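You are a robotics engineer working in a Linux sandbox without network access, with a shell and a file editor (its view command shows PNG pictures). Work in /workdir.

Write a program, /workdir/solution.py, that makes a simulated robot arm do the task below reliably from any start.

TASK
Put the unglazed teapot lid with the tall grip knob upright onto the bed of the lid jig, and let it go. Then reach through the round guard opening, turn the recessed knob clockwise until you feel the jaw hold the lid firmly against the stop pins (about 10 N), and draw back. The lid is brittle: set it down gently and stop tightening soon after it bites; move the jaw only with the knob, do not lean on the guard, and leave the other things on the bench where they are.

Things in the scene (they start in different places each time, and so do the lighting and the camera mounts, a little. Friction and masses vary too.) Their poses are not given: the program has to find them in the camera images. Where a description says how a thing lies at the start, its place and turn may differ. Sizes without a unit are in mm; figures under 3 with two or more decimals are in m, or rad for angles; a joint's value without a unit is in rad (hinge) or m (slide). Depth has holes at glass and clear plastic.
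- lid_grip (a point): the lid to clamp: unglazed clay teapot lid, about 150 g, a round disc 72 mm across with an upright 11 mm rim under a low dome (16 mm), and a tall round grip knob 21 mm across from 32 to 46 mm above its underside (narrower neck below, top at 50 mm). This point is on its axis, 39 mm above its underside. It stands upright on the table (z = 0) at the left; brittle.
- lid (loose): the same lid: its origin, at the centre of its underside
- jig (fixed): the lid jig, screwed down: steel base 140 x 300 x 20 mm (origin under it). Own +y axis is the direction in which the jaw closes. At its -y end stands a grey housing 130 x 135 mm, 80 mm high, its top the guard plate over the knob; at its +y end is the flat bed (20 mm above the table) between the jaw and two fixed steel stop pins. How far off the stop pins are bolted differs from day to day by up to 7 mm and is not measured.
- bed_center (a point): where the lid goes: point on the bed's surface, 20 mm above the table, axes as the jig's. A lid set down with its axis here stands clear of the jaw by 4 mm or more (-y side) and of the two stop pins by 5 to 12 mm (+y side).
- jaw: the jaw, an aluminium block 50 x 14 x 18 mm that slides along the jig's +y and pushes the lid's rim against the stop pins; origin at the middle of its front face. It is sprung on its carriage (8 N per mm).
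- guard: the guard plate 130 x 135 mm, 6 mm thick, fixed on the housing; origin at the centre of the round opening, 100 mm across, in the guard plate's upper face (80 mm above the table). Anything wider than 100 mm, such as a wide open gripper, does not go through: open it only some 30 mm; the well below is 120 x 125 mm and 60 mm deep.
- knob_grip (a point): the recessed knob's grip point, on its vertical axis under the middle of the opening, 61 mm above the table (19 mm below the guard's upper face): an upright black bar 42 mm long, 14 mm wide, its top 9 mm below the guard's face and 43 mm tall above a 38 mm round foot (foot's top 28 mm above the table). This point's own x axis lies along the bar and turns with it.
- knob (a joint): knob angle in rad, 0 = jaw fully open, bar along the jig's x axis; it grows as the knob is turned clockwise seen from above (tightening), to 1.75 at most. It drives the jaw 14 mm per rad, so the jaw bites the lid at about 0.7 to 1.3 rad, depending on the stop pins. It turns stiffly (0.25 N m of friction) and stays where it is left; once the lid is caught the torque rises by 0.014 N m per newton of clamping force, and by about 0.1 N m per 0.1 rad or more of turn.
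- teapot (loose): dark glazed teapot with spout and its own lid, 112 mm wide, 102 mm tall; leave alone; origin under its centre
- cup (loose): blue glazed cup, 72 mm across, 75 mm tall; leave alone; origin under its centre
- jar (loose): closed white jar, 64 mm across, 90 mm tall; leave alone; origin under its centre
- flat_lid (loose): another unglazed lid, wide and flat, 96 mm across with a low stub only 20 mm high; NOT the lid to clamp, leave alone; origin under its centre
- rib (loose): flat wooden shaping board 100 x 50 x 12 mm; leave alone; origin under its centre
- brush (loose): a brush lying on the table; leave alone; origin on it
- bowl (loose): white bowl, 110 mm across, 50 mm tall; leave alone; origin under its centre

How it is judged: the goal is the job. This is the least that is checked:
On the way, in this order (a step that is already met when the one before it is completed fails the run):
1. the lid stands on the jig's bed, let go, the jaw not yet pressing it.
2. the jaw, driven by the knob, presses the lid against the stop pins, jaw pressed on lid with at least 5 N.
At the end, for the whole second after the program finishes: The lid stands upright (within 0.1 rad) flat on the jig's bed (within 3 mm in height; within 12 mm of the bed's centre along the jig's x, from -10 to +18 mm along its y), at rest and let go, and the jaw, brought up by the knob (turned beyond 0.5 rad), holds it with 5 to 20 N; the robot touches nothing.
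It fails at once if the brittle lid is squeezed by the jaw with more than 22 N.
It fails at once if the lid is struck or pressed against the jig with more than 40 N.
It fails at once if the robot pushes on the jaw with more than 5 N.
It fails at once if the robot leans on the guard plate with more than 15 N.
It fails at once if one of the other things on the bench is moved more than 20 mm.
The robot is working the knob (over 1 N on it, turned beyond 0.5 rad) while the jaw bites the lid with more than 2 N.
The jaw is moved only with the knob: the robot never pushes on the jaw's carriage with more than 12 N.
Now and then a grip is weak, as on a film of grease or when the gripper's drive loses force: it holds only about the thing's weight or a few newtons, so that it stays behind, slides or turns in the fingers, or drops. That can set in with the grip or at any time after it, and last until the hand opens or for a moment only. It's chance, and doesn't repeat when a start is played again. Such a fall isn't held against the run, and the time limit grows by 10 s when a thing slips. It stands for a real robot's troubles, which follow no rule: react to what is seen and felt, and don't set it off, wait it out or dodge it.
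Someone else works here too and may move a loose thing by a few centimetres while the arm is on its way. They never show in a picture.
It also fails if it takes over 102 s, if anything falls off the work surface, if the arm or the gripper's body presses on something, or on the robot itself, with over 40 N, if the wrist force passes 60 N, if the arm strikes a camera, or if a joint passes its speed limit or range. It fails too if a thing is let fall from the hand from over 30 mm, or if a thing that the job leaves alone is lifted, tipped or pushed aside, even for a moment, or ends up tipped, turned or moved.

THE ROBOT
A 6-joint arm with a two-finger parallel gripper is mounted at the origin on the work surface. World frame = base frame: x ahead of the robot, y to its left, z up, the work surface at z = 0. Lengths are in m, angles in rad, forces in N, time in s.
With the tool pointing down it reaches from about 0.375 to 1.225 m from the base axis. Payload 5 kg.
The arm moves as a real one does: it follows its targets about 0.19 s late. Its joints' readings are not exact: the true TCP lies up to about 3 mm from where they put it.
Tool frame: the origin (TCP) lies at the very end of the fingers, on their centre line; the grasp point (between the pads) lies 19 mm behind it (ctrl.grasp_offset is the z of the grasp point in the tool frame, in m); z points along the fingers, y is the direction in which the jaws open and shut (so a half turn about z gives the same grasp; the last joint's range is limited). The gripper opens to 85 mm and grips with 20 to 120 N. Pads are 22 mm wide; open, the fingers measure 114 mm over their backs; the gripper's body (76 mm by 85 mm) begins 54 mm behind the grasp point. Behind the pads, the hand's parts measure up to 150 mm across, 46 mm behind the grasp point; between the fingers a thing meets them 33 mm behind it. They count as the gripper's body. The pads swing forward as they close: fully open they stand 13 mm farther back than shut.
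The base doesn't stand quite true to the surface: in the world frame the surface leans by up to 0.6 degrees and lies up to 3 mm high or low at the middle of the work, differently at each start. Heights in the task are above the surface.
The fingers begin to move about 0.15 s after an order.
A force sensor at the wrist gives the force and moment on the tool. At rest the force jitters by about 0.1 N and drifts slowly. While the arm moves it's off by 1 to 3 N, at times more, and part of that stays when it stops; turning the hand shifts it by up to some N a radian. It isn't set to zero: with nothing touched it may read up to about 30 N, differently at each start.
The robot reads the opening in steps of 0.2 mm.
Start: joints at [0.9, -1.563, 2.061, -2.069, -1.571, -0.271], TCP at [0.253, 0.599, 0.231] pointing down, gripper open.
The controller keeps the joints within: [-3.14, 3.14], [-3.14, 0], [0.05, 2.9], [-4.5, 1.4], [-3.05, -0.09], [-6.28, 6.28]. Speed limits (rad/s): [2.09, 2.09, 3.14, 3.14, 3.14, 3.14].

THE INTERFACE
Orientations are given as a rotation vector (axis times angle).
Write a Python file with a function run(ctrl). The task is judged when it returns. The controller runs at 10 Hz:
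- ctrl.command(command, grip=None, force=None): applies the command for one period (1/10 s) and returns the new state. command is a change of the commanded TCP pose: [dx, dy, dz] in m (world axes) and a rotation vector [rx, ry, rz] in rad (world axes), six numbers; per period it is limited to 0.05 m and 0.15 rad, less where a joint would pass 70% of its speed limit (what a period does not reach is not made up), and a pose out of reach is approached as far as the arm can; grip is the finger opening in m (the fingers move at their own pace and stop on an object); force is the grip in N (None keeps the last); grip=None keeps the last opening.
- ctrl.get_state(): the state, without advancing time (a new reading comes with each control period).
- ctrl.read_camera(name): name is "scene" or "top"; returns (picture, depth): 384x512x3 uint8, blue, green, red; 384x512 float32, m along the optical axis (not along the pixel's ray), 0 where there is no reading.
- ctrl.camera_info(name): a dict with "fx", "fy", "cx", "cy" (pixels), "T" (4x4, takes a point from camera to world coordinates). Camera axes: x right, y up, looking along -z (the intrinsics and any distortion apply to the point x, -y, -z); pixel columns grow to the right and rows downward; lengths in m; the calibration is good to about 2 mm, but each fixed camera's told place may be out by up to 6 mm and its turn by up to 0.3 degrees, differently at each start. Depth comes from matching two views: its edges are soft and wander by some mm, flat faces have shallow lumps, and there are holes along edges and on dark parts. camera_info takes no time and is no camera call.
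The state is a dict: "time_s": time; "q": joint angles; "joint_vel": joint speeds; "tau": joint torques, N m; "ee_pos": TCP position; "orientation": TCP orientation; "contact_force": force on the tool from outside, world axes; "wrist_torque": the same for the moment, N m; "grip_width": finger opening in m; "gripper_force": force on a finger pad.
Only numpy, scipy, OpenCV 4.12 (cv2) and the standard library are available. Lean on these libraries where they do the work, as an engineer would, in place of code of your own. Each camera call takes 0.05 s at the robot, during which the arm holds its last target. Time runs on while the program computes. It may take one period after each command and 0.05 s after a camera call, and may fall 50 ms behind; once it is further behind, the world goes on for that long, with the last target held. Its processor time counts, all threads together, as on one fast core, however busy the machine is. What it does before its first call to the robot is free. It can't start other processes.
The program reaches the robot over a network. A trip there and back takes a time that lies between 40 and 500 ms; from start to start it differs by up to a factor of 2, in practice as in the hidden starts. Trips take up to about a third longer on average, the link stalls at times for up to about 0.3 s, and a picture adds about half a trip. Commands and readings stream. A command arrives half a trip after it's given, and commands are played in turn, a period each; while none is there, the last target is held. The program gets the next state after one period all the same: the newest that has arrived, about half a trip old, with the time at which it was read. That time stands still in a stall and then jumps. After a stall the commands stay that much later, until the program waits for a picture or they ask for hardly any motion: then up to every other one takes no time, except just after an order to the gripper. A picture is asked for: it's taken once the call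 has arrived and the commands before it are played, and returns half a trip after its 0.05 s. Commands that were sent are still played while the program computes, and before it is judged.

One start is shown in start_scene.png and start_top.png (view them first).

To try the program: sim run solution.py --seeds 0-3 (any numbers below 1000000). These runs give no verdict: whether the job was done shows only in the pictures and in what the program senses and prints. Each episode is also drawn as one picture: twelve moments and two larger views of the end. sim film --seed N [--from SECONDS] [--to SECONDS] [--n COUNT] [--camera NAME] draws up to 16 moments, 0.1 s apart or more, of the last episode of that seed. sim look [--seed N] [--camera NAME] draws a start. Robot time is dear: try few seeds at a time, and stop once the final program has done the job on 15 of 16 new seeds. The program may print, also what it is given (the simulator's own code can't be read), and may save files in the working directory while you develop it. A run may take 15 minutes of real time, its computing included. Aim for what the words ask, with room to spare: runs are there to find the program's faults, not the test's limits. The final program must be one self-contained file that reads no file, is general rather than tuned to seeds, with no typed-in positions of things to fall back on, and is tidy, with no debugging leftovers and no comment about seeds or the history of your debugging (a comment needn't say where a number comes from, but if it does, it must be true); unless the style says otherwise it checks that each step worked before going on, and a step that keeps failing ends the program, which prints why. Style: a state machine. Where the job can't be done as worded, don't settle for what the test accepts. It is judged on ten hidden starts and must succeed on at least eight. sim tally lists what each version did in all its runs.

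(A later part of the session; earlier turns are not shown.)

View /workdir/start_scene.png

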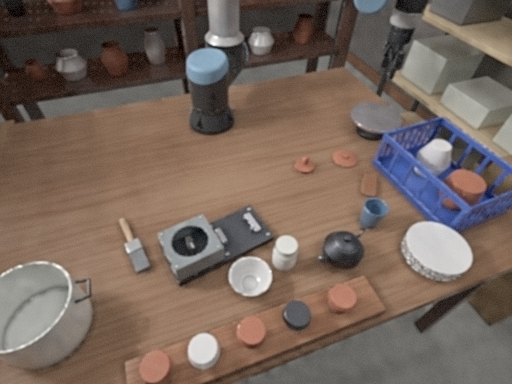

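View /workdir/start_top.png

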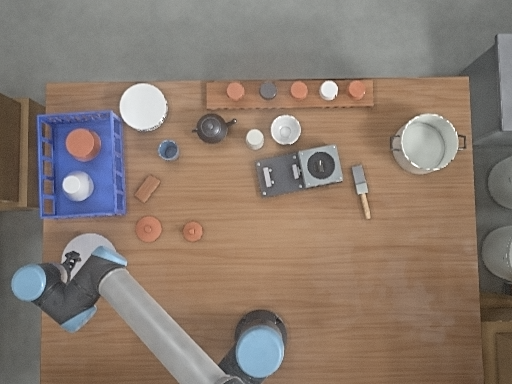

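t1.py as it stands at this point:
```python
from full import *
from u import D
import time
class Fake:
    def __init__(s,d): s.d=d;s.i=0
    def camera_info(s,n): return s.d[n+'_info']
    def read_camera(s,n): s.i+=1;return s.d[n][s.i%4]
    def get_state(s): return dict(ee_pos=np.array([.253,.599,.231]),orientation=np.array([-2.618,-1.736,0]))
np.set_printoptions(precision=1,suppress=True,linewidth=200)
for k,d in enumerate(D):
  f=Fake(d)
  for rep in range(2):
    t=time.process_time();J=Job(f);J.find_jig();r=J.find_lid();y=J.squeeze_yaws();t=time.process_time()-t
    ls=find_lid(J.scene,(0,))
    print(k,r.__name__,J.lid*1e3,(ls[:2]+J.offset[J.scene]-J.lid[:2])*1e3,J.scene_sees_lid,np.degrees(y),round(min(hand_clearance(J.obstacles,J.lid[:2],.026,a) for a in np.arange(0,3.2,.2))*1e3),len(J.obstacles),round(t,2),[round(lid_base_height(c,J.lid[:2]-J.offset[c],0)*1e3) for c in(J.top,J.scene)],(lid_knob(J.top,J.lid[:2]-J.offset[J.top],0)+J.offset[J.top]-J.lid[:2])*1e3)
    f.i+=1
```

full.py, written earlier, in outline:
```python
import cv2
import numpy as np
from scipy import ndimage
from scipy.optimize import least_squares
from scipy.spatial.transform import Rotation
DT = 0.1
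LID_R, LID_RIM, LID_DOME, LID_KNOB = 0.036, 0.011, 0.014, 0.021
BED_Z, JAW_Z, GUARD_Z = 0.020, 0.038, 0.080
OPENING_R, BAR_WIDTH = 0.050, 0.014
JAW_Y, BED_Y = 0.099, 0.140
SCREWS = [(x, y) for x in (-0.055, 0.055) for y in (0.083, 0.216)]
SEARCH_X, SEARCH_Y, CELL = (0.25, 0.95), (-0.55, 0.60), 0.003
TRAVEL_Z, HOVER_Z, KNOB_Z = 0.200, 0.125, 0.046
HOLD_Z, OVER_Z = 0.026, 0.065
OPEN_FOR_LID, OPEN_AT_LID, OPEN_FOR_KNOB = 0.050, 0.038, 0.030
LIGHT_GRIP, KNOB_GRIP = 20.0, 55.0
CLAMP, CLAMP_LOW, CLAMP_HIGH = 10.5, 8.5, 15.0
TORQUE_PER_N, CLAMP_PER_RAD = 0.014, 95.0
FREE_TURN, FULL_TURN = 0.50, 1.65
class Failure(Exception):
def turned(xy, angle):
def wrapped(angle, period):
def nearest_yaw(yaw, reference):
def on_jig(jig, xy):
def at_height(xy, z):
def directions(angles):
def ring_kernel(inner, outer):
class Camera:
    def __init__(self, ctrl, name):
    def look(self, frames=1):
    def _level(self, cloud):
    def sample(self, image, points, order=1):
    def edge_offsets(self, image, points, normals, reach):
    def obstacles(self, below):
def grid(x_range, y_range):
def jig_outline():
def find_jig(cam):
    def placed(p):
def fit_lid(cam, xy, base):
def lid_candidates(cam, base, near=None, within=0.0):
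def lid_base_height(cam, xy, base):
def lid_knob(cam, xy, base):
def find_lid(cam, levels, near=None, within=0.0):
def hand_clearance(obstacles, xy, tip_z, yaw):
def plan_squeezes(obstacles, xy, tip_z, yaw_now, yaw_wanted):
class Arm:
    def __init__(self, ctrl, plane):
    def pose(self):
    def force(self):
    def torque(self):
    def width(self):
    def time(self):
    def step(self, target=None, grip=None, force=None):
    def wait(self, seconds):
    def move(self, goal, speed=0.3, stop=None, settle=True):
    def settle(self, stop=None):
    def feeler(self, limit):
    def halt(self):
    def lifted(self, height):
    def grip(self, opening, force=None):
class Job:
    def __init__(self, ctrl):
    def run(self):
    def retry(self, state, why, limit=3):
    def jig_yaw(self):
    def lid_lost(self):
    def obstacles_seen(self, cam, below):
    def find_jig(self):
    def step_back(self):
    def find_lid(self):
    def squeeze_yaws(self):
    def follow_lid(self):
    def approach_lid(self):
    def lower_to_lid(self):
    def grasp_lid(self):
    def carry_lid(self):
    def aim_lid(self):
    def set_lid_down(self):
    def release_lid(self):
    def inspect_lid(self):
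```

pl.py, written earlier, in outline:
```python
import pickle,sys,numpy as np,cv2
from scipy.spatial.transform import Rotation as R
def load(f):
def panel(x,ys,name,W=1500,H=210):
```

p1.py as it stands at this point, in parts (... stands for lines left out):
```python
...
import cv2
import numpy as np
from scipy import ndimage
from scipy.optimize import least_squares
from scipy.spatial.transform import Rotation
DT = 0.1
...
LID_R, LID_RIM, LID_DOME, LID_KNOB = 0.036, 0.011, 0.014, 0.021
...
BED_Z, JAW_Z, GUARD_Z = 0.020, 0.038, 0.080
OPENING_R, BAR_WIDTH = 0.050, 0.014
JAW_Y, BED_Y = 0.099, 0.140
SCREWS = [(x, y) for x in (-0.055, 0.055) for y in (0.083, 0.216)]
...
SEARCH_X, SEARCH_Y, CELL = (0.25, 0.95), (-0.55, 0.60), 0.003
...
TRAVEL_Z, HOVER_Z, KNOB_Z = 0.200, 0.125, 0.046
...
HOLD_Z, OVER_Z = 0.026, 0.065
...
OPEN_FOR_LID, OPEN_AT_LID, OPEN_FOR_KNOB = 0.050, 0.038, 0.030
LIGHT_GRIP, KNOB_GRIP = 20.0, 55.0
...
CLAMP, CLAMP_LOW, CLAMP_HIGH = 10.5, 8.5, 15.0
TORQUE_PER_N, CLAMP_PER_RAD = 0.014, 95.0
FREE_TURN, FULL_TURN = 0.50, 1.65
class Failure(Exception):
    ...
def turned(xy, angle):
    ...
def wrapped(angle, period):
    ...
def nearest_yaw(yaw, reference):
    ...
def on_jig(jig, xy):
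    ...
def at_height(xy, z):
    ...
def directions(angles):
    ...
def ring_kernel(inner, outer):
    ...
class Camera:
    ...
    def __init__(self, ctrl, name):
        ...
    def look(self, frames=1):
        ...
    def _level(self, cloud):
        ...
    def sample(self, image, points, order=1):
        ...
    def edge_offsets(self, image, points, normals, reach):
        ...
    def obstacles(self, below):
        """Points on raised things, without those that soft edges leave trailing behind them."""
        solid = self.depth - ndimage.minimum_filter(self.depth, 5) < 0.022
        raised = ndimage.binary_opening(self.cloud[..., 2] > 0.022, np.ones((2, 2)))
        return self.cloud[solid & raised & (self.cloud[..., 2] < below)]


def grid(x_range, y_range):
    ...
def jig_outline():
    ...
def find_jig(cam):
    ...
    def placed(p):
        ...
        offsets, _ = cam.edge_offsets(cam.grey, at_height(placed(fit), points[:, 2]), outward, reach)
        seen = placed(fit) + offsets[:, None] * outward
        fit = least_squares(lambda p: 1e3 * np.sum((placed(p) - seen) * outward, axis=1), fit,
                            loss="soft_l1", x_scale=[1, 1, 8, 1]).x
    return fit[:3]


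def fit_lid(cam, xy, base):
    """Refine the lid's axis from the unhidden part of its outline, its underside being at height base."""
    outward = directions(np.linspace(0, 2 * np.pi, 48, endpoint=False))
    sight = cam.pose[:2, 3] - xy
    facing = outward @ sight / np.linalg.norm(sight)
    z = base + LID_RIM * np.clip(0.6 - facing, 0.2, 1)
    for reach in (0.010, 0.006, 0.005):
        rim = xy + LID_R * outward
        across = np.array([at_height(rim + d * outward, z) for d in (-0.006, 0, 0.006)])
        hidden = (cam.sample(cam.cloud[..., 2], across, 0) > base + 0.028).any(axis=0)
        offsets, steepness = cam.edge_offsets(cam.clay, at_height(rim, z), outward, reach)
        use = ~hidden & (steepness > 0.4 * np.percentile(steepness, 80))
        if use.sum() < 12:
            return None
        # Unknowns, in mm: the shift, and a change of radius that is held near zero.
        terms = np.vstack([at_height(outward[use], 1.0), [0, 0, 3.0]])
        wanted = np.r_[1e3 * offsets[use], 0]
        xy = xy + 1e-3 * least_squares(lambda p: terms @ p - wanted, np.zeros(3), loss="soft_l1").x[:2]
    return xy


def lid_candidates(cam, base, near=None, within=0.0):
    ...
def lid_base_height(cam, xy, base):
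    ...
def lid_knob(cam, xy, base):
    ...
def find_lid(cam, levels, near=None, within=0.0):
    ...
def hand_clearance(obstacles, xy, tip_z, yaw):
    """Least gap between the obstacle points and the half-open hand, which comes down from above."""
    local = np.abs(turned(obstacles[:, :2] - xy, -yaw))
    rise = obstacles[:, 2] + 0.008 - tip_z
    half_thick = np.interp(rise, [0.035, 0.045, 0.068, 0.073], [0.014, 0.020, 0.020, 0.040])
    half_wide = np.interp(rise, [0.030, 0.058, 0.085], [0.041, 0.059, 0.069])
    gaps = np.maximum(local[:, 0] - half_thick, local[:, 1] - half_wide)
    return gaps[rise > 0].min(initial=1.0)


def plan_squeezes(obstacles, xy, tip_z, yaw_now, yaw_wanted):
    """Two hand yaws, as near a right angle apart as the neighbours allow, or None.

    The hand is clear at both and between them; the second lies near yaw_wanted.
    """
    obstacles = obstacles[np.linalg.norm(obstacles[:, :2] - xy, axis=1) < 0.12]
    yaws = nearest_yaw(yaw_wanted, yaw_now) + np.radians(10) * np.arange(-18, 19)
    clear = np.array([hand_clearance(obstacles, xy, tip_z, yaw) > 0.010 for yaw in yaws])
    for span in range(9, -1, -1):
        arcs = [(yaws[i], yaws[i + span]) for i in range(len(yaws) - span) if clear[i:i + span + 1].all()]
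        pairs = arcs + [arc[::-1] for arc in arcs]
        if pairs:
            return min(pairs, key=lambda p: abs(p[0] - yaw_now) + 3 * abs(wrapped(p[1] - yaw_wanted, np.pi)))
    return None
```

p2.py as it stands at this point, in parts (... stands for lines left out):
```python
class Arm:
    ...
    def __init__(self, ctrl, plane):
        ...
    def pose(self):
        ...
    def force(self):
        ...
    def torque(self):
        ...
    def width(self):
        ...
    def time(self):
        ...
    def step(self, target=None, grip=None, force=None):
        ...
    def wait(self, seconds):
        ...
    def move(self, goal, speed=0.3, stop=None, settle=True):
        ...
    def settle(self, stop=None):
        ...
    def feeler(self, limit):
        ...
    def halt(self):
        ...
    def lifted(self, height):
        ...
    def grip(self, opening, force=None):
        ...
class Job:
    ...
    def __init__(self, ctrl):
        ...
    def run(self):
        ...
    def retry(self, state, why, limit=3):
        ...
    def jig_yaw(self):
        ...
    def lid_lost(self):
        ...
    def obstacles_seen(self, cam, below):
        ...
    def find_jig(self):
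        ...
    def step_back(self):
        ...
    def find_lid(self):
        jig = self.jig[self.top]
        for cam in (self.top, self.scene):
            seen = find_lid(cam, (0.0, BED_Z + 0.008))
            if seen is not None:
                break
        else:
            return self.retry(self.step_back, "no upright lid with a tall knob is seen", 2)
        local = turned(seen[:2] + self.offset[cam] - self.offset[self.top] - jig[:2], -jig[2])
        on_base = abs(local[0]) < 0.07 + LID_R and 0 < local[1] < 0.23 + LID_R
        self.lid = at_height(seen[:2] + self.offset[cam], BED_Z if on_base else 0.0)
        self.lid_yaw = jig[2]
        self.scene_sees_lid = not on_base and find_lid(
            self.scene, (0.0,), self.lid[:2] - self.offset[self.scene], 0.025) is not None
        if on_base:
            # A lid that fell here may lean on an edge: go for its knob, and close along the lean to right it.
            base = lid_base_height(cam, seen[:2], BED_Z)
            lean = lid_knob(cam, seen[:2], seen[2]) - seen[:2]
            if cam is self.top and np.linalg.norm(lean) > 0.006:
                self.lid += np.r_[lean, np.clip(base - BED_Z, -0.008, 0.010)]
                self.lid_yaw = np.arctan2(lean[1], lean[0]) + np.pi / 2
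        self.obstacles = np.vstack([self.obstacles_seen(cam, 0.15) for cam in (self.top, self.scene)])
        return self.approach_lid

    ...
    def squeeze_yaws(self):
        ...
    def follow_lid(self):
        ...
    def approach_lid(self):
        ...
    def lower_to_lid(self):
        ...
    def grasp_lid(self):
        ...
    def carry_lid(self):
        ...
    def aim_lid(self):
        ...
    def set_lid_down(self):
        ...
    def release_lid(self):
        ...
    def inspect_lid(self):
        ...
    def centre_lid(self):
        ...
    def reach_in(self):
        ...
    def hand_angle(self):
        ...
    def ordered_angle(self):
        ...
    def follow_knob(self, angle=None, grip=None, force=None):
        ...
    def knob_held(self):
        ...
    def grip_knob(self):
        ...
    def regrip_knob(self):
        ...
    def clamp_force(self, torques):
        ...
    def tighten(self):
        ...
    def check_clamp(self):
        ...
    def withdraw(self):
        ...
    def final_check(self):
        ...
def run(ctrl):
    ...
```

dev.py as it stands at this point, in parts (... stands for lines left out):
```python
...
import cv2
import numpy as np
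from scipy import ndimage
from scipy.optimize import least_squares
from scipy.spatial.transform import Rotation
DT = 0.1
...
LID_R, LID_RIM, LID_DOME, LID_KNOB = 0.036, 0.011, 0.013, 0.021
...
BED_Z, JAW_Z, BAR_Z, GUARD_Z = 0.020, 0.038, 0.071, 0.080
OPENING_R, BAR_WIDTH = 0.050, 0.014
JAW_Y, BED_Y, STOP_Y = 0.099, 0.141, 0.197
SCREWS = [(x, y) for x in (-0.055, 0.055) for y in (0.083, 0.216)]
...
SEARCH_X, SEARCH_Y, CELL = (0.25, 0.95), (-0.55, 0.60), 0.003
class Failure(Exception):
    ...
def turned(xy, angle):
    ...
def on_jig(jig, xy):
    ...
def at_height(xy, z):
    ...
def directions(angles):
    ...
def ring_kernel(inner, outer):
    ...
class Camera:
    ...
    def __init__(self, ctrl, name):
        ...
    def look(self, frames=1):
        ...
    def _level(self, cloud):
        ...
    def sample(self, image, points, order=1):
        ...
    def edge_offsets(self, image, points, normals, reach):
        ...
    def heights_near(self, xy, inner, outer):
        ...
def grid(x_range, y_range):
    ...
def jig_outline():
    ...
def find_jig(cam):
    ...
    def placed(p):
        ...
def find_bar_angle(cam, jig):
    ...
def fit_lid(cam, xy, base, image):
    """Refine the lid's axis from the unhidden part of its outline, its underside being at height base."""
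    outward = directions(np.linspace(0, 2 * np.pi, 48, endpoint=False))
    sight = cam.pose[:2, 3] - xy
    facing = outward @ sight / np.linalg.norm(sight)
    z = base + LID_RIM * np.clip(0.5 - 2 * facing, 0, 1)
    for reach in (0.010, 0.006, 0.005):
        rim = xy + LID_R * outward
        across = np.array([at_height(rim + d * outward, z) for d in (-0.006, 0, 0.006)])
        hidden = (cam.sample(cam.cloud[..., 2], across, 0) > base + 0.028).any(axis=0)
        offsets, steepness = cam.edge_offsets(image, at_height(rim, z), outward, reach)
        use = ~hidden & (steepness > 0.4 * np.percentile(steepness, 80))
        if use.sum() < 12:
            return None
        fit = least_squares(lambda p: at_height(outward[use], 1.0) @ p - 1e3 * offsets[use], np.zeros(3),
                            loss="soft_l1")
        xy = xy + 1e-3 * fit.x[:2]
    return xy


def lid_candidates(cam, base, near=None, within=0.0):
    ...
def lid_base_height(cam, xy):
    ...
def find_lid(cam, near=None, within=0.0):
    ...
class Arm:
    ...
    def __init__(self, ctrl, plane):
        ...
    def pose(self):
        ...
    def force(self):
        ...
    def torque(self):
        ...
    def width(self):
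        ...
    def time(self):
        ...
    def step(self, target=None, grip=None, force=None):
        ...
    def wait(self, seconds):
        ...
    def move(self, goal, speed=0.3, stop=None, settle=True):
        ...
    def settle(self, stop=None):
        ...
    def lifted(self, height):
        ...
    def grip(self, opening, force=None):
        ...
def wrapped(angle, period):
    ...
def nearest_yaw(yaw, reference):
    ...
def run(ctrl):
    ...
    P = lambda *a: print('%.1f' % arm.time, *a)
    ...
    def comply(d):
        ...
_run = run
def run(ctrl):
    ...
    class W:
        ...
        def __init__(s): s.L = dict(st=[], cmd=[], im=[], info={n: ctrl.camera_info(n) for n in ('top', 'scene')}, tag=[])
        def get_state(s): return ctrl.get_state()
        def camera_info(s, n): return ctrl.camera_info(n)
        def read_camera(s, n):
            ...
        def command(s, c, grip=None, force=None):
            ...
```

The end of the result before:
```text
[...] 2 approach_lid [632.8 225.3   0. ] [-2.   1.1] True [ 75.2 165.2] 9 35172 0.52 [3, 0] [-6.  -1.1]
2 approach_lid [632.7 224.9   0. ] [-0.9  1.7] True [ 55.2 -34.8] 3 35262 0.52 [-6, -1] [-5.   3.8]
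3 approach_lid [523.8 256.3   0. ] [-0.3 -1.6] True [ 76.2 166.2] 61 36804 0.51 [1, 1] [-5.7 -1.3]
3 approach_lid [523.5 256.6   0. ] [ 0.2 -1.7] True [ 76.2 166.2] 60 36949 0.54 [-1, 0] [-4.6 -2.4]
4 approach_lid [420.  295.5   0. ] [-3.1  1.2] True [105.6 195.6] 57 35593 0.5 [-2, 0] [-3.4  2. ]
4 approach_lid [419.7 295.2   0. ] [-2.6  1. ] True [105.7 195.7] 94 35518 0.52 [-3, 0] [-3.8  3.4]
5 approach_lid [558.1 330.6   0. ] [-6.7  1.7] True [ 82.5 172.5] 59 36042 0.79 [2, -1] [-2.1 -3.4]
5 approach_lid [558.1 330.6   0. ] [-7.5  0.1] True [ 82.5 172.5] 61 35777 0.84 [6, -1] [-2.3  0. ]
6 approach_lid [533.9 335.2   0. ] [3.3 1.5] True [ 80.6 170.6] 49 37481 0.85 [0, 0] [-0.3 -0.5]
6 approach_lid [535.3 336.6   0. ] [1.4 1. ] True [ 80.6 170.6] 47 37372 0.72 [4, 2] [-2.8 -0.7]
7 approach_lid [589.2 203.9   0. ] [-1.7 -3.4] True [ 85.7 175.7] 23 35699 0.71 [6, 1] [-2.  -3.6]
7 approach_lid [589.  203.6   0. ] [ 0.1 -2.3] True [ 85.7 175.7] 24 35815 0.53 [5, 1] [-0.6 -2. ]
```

```bash
cd /workdir; python3 - <<'E'
s=open('p1.py').read()
s=s.replace('''        raised = ndimage.binary_opening(self.cloud[..., 2] > 0.022, np.ones((2, 2)))
        return self.cloud[solid & raised & (self.cloud[..., 2] < below)]
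''','''        x, y, z = np.moveaxis(self.cloud, 2, 0)
        smooth = cv2.medianBlur(np.nan_to_num(z).astype(np.float32), 3)
        searched = (x > SEARCH_X[0]) & (x < SEARCH_X[1]) & (y > SEARCH_Y[0]) & (y < SEARCH_Y[1])
        return np.dstack([x, y, smooth])[solid & searched & (smooth > 0.022) & (z < below)]
''')
s=s.replace("gaps[rise > 0]","gaps[obstacles[:, 2] > tip_z]")
s=s.replace('''    clear = np.array([hand_clearance(obstacles, xy, tip_z, yaw) > 0.010 for yaw in yaws])
''','''    gaps = np.array([hand_clearance(obstacles, xy, tip_z, yaw) for yaw in yaws])
    clear = gaps > np.clip(gaps.max() - 0.003, 0.003, 0.010)
''')
open('p1.py','w').write(s)
s=open('p2.py').read()
s=s.replace("np.linalg.norm(lean) > 0.006","np.linalg.norm(lean) > 0.008")
open('p2.py','w').write(s)
E
cat p1.py p2.py > full.py; OMP_NUM_THREADS=1 python3 t1.py | cut -c1-110; cat full.py harness.py > dev.py; time sim run dev.py --seeds 0-2,4
```

```text
0 approach_lid [632.  331.7   0. ] [-0.2  0.5] True [ 44. -46.] 3 27210 0.97 [1, -1] [2.  3.8]
0 approach_lid [632.3 332.1   0. ] [ 0.  -0.7] True [ 44. -36.] 3 27093 1.06 [-2, -1] [-0.3  1.5]
1 approach_lid [503.9 211.3   0. ] [-2.4  0.4] True [ 92.8 182.8] 97 27333 0.88 [-1, 0] [ 1.3 -0. ]
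1 approach_lid [504.5 211.8   0. ] [-1.8 -2. ] True [ 92.8 182.8] 96 27631 0.76 [-3, 1] [-0.  -1.8]
2 approach_lid [632.8 225.3   0. ] [-2.   1.1] True [ 75.2 165.2] 13 26667 0.61 [3, 0] [-6.  -1.1]
2 approach_lid [632.7 224.9   0. ] [-0.9  1.7] True [ 75.2 165.2] 15 26644 0.57 [-6, -1] [-5.   3.8]
3 approach_lid [523.8 256.3   0. ] [-0.3 -1.6] True [ 76.2 166.2] 62 27530 0.54 [1, 1] [-5.7 -1.3]
3 approach_lid [523.5 256.6   0. ] [ 0.2 -1.7] True [ 76.2 166.2] 60 27663 0.54 [-1, 0] [-4.6 -2.4]
4 approach_lid [420.  295.5   0. ] [-3.1  1.2] True [105.6 195.6] 57 27362 0.54 [-2, 0] [-3.4  2. ]
4 approach_lid [419.7 295.2   0. ] [-2.6  1. ] True [105.7 195.7] 94 27358 0.54 [-3, 0] [-3.8  3.4]
5 approach_lid [558.1 330.6   0. ] [-6.7  1.7] True [ 82.5 172.5] 59 27650 0.64 [2, -1] [-2.1 -3.4]
5 approach_lid [558.1 330.6   0. ] [-7.5  0.1] True [ 82.5 172.5] 61 27436 0.85 [6, -1] [-2.3  0. ]
6 approach_lid [533.9 335.2   0. ] [3.3 1.5] True [ 80.6 170.6] 49 28890 0.54 [0, 0] [-0.3 -0.5]
6 approach_lid [535.3 336.6   0. ] [1.4 1. ] True [ 80.6 170.6] 47 28748 0.73 [4, 2] [-2.8 -0.7]
7 approach_lid [589.2 203.9   0. ] [-1.7 -3.4] True [ 85.7 175.7] 24 27508 0.87 [6, 1] [-2.  -3.6]
7 approach_lid [589.  203.6   0. ] [ 0.1 -2.3] True [ 85.7 175.7] 25 27438 0.57 [5, 1] [-0.6 -2. ]
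seed 0: ran (59.93 s, 0.24 s of it while the program computed)
  peaks (forces smoothed over 0.04 s; joint_speed as a share of its limit): {'wrist_N': 19.08, 'joint_speed': 0.36}
  printed:
    DBG table 12.0667 [0.6289 0.3306] [0.0032 0.0006] [ 0.0042 -0.    ] [-0.0063  0.    ] (np.float64(0.7682499360563708), np.float64(-0.6280134655390928))
    DBG aim 16.0833 0.062 [0.0034 0.0007] sag 0.0006895491828561723
    DBG touch 23.875 0.00031303399574886953 6.95184676103221
    DBG inspect 27.175 [-0.0029  0.0027] 0.019268202962931094 [ 0.0016 -0.0013]
    DBG inspect 36.5917 [-0.0002  0.0034] 0.020468838080637944 [-0.0002 -0.0018]
    DBG knob 43.475 0.012924999999999999 [-0.      0.0001] [-2.901   4.7807  7.5318]
    DBG clamp 55.45 9.279190373938052 1.3103801658740575 0.251980838401363 [0.0002 0.0003]
    DBG final 58.175 top [0.0005 0.1514]
    Done: the lid is clamped with about 9 N, knob at 1.31 rad.
    log /workdir/logs/1767240.pkl
seed 1: ran (45.58 s, 0.34 s of it while the program computed)
  peaks (forces smoothed over 0.04 s; joint_speed as a share of its limit): {'wrist_N': 11.18, 'joint_speed': 0.47}
  printed:
    DBG table 11.5167 [0.4166 0.2953] [0.0013 0.0004] [-0.0019  0.0051] [ 0.0029 -0.0076] (np.float64(1.8434046894889184), np.float64(3.414201016283815))
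    DBG aim 16.2917 0.062 [-0.0023  0.0022] sag 0.0008322501758312589
    DBG touch 22.9583 0.0012229918404748352 3.9433574157941997
    DBG inspect 25.95 [-0.0017  0.001 ] 0.018600368875366327 [-0.0016  0.0013]
    DBG knob 32.4 0.01316 [ 0.     -0.0001] [-1.0784 -4.1983  1.5944]
    DBG clamp 41.1 8.576862478374176 1.0134117968892724 0.27131795472120823 [ 0.0005 -0.0001]
    DBG final 43.8083 top [-0.0019  0.1467]
    Done: the lid is clamped with about 9 N, knob at 1.01 rad.
    log /workdir/logs/1765056.pkl
seed 2: ran (50.92 s, 0.42 s of it while the program computed)
  peaks (forces smoothed over 0.04 s; joint_speed as a share of its limit): {'wrist_N': 44.5, 'joint_speed': 0.37}; upsets: ['lid was moved 19 mm at 3.0 s']
  printed:
    DBG table 12.1833 [0.5362 0.249 ] [ 0.0034 -0.0035] [ 0.0043 -0.0016] [-0.0064  0.0025] (np.float64(1.3289581885126833), np.float64(2.89975451530758))
    DBG aim 16.4083 0.062 [ 0.0042 -0.0045] sag -0.0001880957567947511
    DBG touch 23.5667 0.0009253061453504338 4.584912373358881
    DBG inspect 26.5667 [-0.0001  0.0036] 0.022399066657200387 [ 0.001  -0.0078]
    DBG knob 35.9 0.012924999999999999 [0.0008 0.0024] [ 3.8567 13.3324  3.8158]
    DBG clamp 46.675 10.257704847024659 1.2004645332911488 0.24368488326188636 [-0.0001  0.0021]
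    DBG final 49.1917 top [0.0063 0.1498]
    Done: the lid is clamped with about 10 N, knob at 1.20 rad.
    log /workdir/logs/1765332.pkl
seed 4: ran (43.28 s, 0.53 s of it while the program computed)
  peaks (forces smoothed over 0.04 s; joint_speed as a share of its limit): {'wrist_N': 11.74, 'joint_speed': 0.37}
  printed:
    DBG table 11.7083 [0.6237 0.2249] [0.0075 0.0005] [-0.0002 -0.0004] [0.0004 0.0006] (np.float64(1.312578302823888), np.float64(2.8833746296187845))
    DBG aim 15.0333 0.062 [0.0074 0.0016] sag -0.0009014290238064243
    DBG touch 20.7917 0.002367587886151677 4.9571806604741315
    DBG inspect 23.5917 [0.0019 0.0012] 0.018291142099985072 [-0.0028  0.0001]
    DBG knob 29.6583 0.01316 [0. 0.] [-4.5794  3.239   9.2237]
    DBG clamp 39.1667 9.831003026105627 1.0824000547874948 0.27122608157930994 [0.0009 0.0012]
    DBG final 41.6583 top [-0.0005  0.1482]
    Done: the lid is clamped with about 10 N, knob at 1.08 rad.
    log /workdir/logs/1764843.pkl
seed 0 drawn, picture: /workdir/pics/film_13_0.png
seed 1 drawn, picture: /workdir/pics/film_13_1.png
seed 2 drawn, picture: /workdir/pics/film_13_2.png
seed 4 drawn, picture: /workdir/pics/film_13_4.png
4 run

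real	1m56.407s
user	0m0.077s
sys	0m0.020s
```

```bash
cd /workdir; python3 pl.py logs/1765332.pkl 20 50; cat > rep.py <<'E'
from full import *
import full
from pl import load
import sys
class Fake:
    def __init__(s,L): s.L=L
    def camera_info(s,n): return s.L['info'][n]
    def read_camera(s,n): s.i+=1; assert s.L['im'][s.i-1][0]==n; return s.L['im'][s.i-1][2:]
def cams(fn):
    L,S=load(fn);f=Fake(L);f.i=0;top,sc=Camera(f,'top'),Camera(f,'scene');top.look();sc.look()
    groups=[]
    for k,i in enumerate(L['im']):
        if groups and groups[-1][0]==i[0] and groups[-1][1]==i[1]: groups[-1][3]+=1
        else: groups.append([i[0],i[1],k,1])
    return L,S,f,top,sc,groups
if __name__=='__main__':
  rows=[]
  for fn in sys.argv[1:]:
    L,S,f,top,sc,G=cams(fn);j=find_jig(top);r=[]
    for n,i,k,c in [g for g in G if g[0]=='top'][1:][-2:]:
        f.i=k;top.look(c)
        g=np.dstack(np.meshgrid(np.arange(-.07,.07,.0004),np.arange(.075,.215,.0004),indexing='ij'));p=at_height(on_jig(j,g),.031)
        im=np.clip(np.dstack([top.sample(top.picture[...,q],p,3) for q in range(3)]),0,255).astype(np.uint8)
        cl=cv2.applyColorMap(np.clip(top.sample(top.clay,p)*10,0,255).astype(np.uint8),cv2.COLORMAP_TURBO)
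        l=find_lid(top,(BED_Z,),on_jig(j,[0,BED_Y]),.03)
        for a in(im,cl):
            if l is not None:
                q=turned(l[:2]-j[:2],-j[2]);cv2.circle(a,(int((q[1]-.075)/.0004),int((q[0]+.07)/.0004)),90,(0,255,0))
            cv2.line(a,(0,175),(350,175),(0,255,255))
        r+=[im,cl]
    rows.append(np.hstack(r))
  cv2.imwrite('b.png',np.vstack(rows))
E
python3 rep.py logs/{1767240,1765056,1765332,1764843}.pkl
```

View /workdir/a.png

View /workdir/b.png

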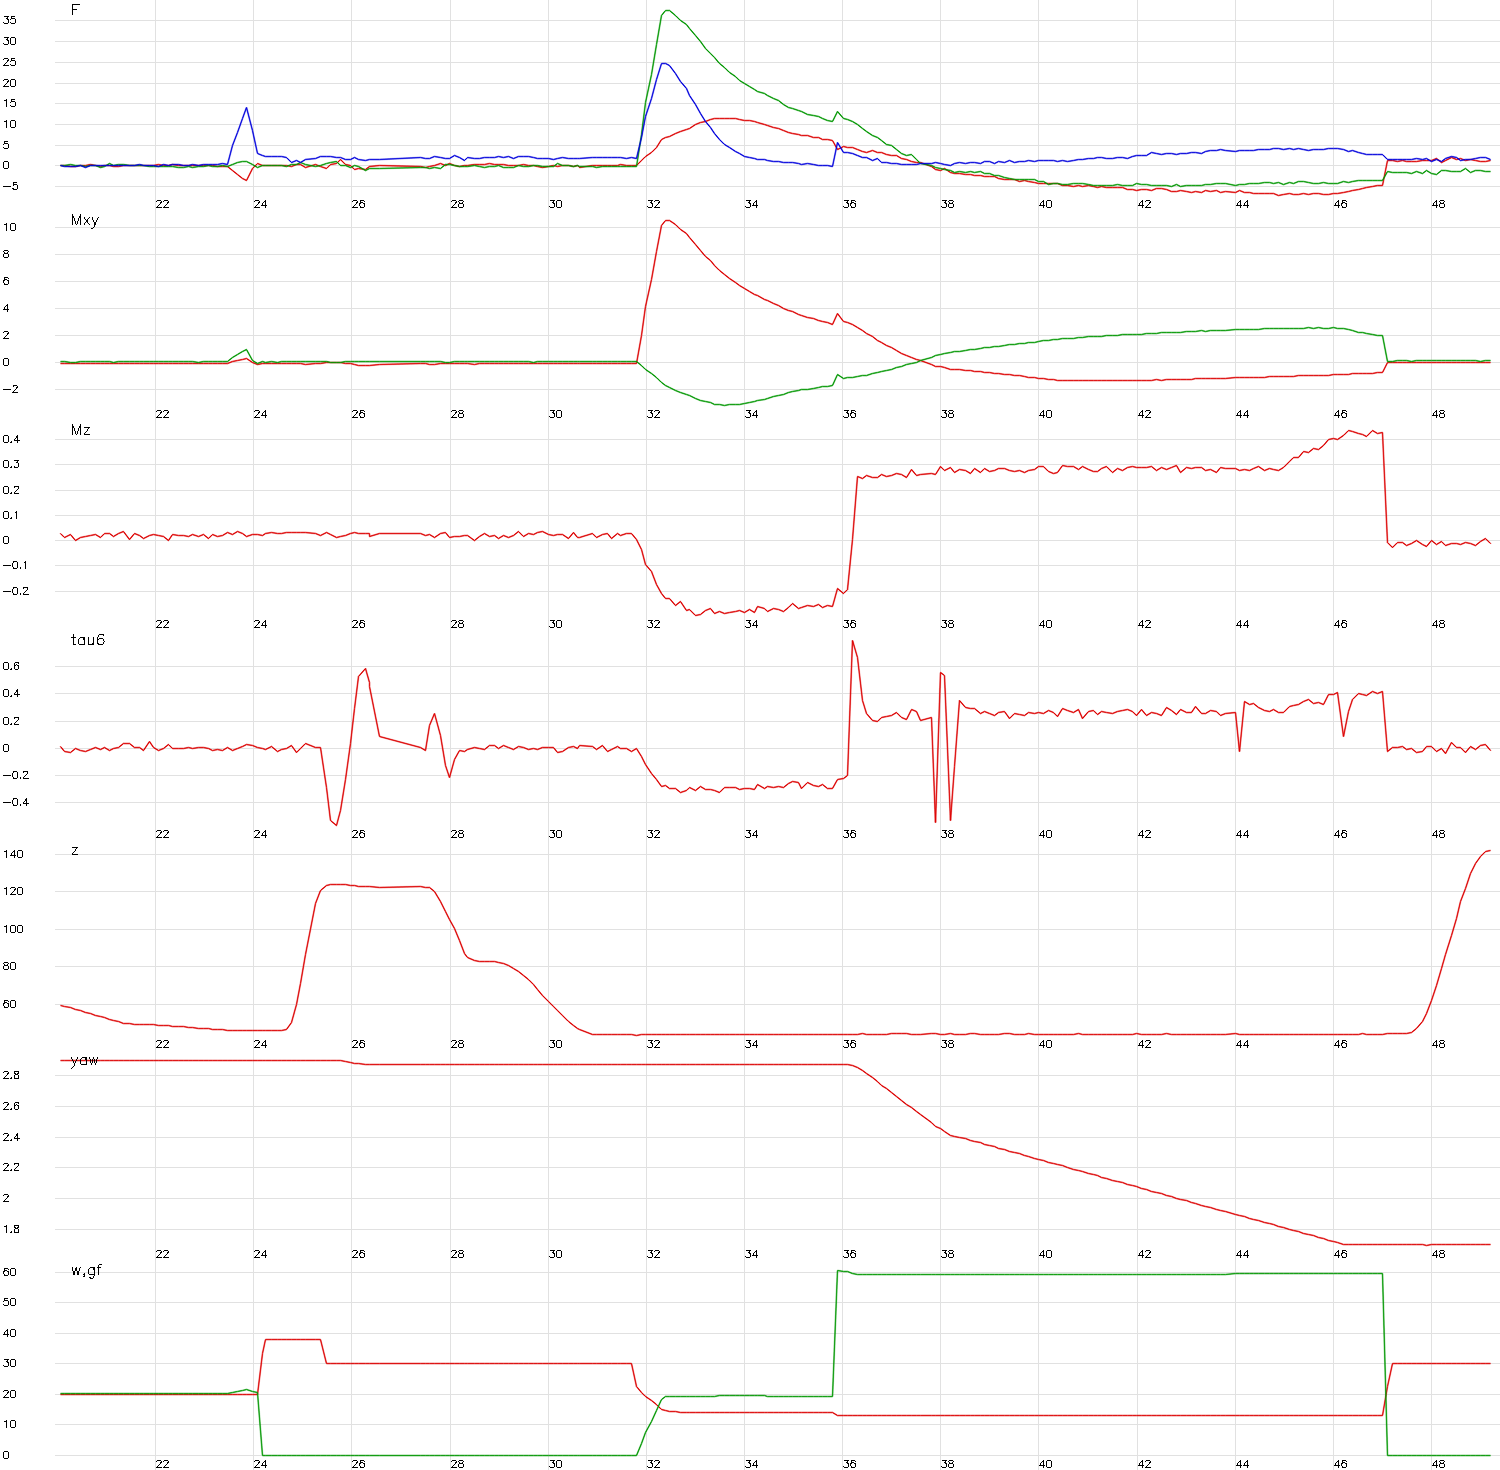

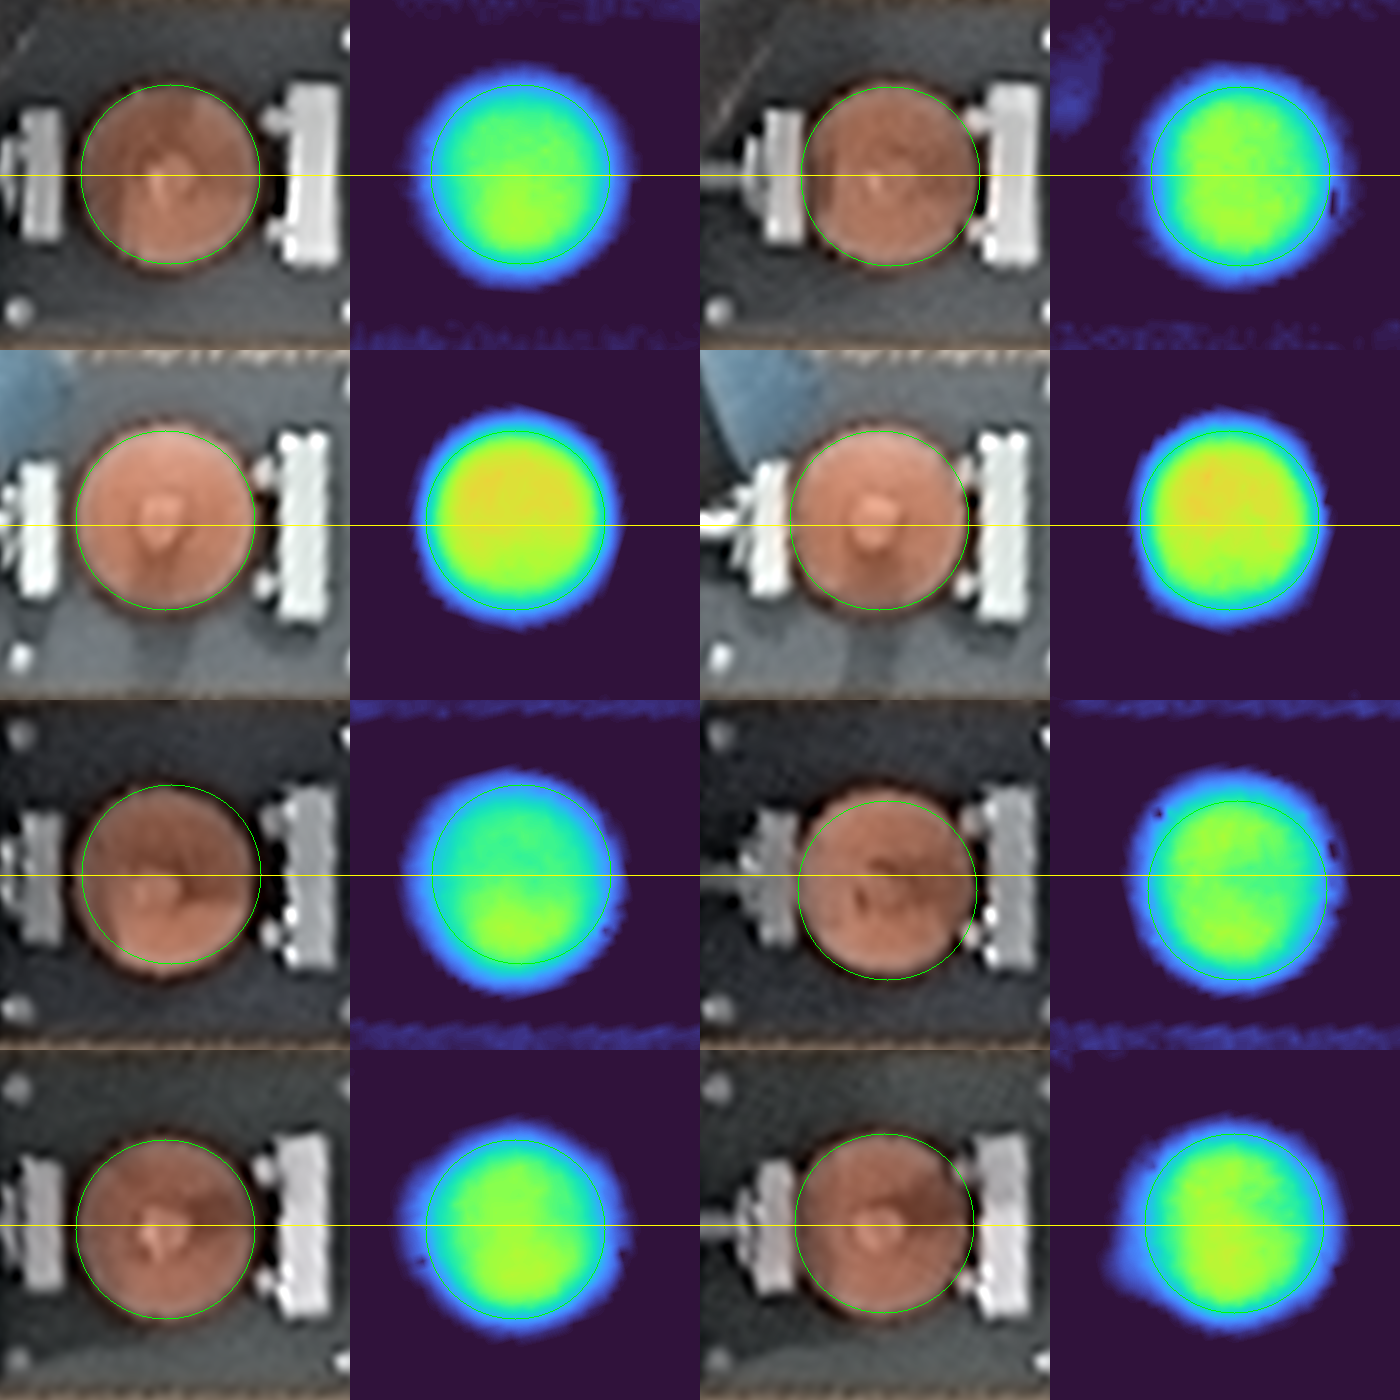

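```bash
cd /workdir; python3 - <<'E'
s=open('p1.py').read()
s=s.replace("def fit_lid(cam, xy, base):","def fit_lid(cam, xy, base, on_steel=False):")
s=s.replace('''its underside being at height base."""
    outward''','''its underside being at height base.

    Against wood only colour shows the lid; against the jig's dark steel the sharper red channel does.
    """
    image = cam.picture[..., 2] if on_steel else cam.clay
    outward''')
s=s.replace("    for reach in (0.010, 0.006, 0.005):\n","    for reach in (0.005, 0.004, 0.003) if on_steel else (0.010, 0.006, 0.005):\n")
s=s.replace("> base + 0.028).any(axis=0)","> base + (0.150 if on_steel else 0.028)).any(axis=0)")
s=s.replace("cam.edge_offsets(cam.clay, at_height(rim","cam.edge_offsets(image, at_height(rim")
s=s.replace("(steepness > 0.4 * np","(steepness > 0.3 * np")
open('p1.py','w').write(s)
E
cat p1.py p2.py > full.py
sed -i 's/l=find_lid(top,(BED_Z,),on_jig(j,\[0,BED_Y\]),.03)/l0=lid_candidates(top,BED_Z,on_jig(j,[0,BED_Y]),.03)[0];l=fit_lid(top,l0,BED_Z,True);print(fn,[np.round(1e3*turned(a[:2]-j[:2],-j[2]),1) for a in(l0,l)],lid_base_height(top,l,BED_Z))/' rep.py
python3 rep.py logs/{1767240,1765056,1765332,1764843,1711727}.pkl
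cat > t3.py <<'E'
from rep import *
np.set_printoptions(precision=1,suppress=True,linewidth=200)
for fn in sys.argv[1:]:
    L,S,f,top,sc,G=cams(fn);jt=find_jig(top);js=find_jig(sc)
    n,i,k,c=[g for g in G if g[0]=='top'][1];f.i=k;top.look(c)
    l=fit_lid(top,lid_candidates(top,BED_Z,on_jig(jt,[0,BED_Y]),.03)[0],BED_Z,True)
    rel=[q for q in range(i) if S['grip_width'][q]<.024][-1];placed=S['ee_pos'][rel,:2]
    knob=placed-l+jt[:2];e=np.where(S['gripper_force']>45)[0][-1]
    kn=S['ee_pos'][e,:2];print(fn,'knob felt - predicted',turned(kn-knob,-jt[2])*1e3,'resid',turned(S['contact_force'][e,:2]-S['contact_force'][e+4,:2],-jt[2]),'placed rel knob',turned(placed-kn,-jt[2])*1e3,'top says',turned(l-jt[:2],-jt[2])*1e3,'dyaw',round((jt[2]-js[2])*57.3,2))
E
python3 t3.py logs/{1767240,1765056,1765332,1764843,1711727}.pkl
```

View /workdir/b.png

```text
logs/1767240.pkl [array([  1.3, 143.9]), array([  0.2, 142.6])] 0.019748828535448695
logs/1767240.pkl [array([  1.7, 149.9]), array([ -0.3, 150.5])] 0.02032177925186897
logs/1765056.pkl [array([ -1.7, 141.5]), array([ -2.7, 140.8])] 0.019190107756095767
logs/1765056.pkl [array([ -3.7, 145.2]), array([ -2.1, 145.8])] 0.014775886150072094
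logs/1765332.pkl [array([  3.6, 141.9]), array([  2.5, 140.2])] 0.023273104965483418
logs/1765332.pkl [array([  2.2, 147.8]), array([  2.9, 148.7])] 0.0162297354323553
logs/1764843.pkl [array([  3.6, 142. ]), array([  1.3, 141.3])] 0.018326285513315957
logs/1764843.pkl [array([ -0.8, 147. ]), array([ -0.3, 146.2])] 0.019468687804875554
logs/1711727.pkl [array([  1.2, 143.9]), array([  0. , 142.8])] 0.01788157528778557
logs/1711727.pkl [array([ -1.7, 147.1]), array([ -0.4, 147. ])] 0.01721350163012482
logs/1767240.pkl knob felt - predicted [0.4 0.5] resid [6.  9.5] placed rel knob [ -3.2 141.9] top says [ -2.8 142.4] dyaw 0.01
logs/1765056.pkl knob felt - predicted [-0.6  0.2] resid [2.2 5.4] placed rel knob [ -2.1 140.7] top says [ -2.7 140.8] dyaw -0.01
logs/1765332.pkl knob felt - predicted [ 1.3 -1.4] resid [-5.2 -3.3] placed rel knob [  1.2 141.6] top says [  2.5 140.2] dyaw 0.23
logs/1764843.pkl knob felt - predicted [0.  1.7] resid [5.5 6.5] placed rel knob [  1.2 139.6] top says [  1.3 141.3] dyaw -0.22
logs/1711727.pkl knob felt - predicted [0.  0.5] resid [2.9 2.1] placed rel knob [ -0.  142.3] top says [  0.  142.8] dyaw -0.16
```

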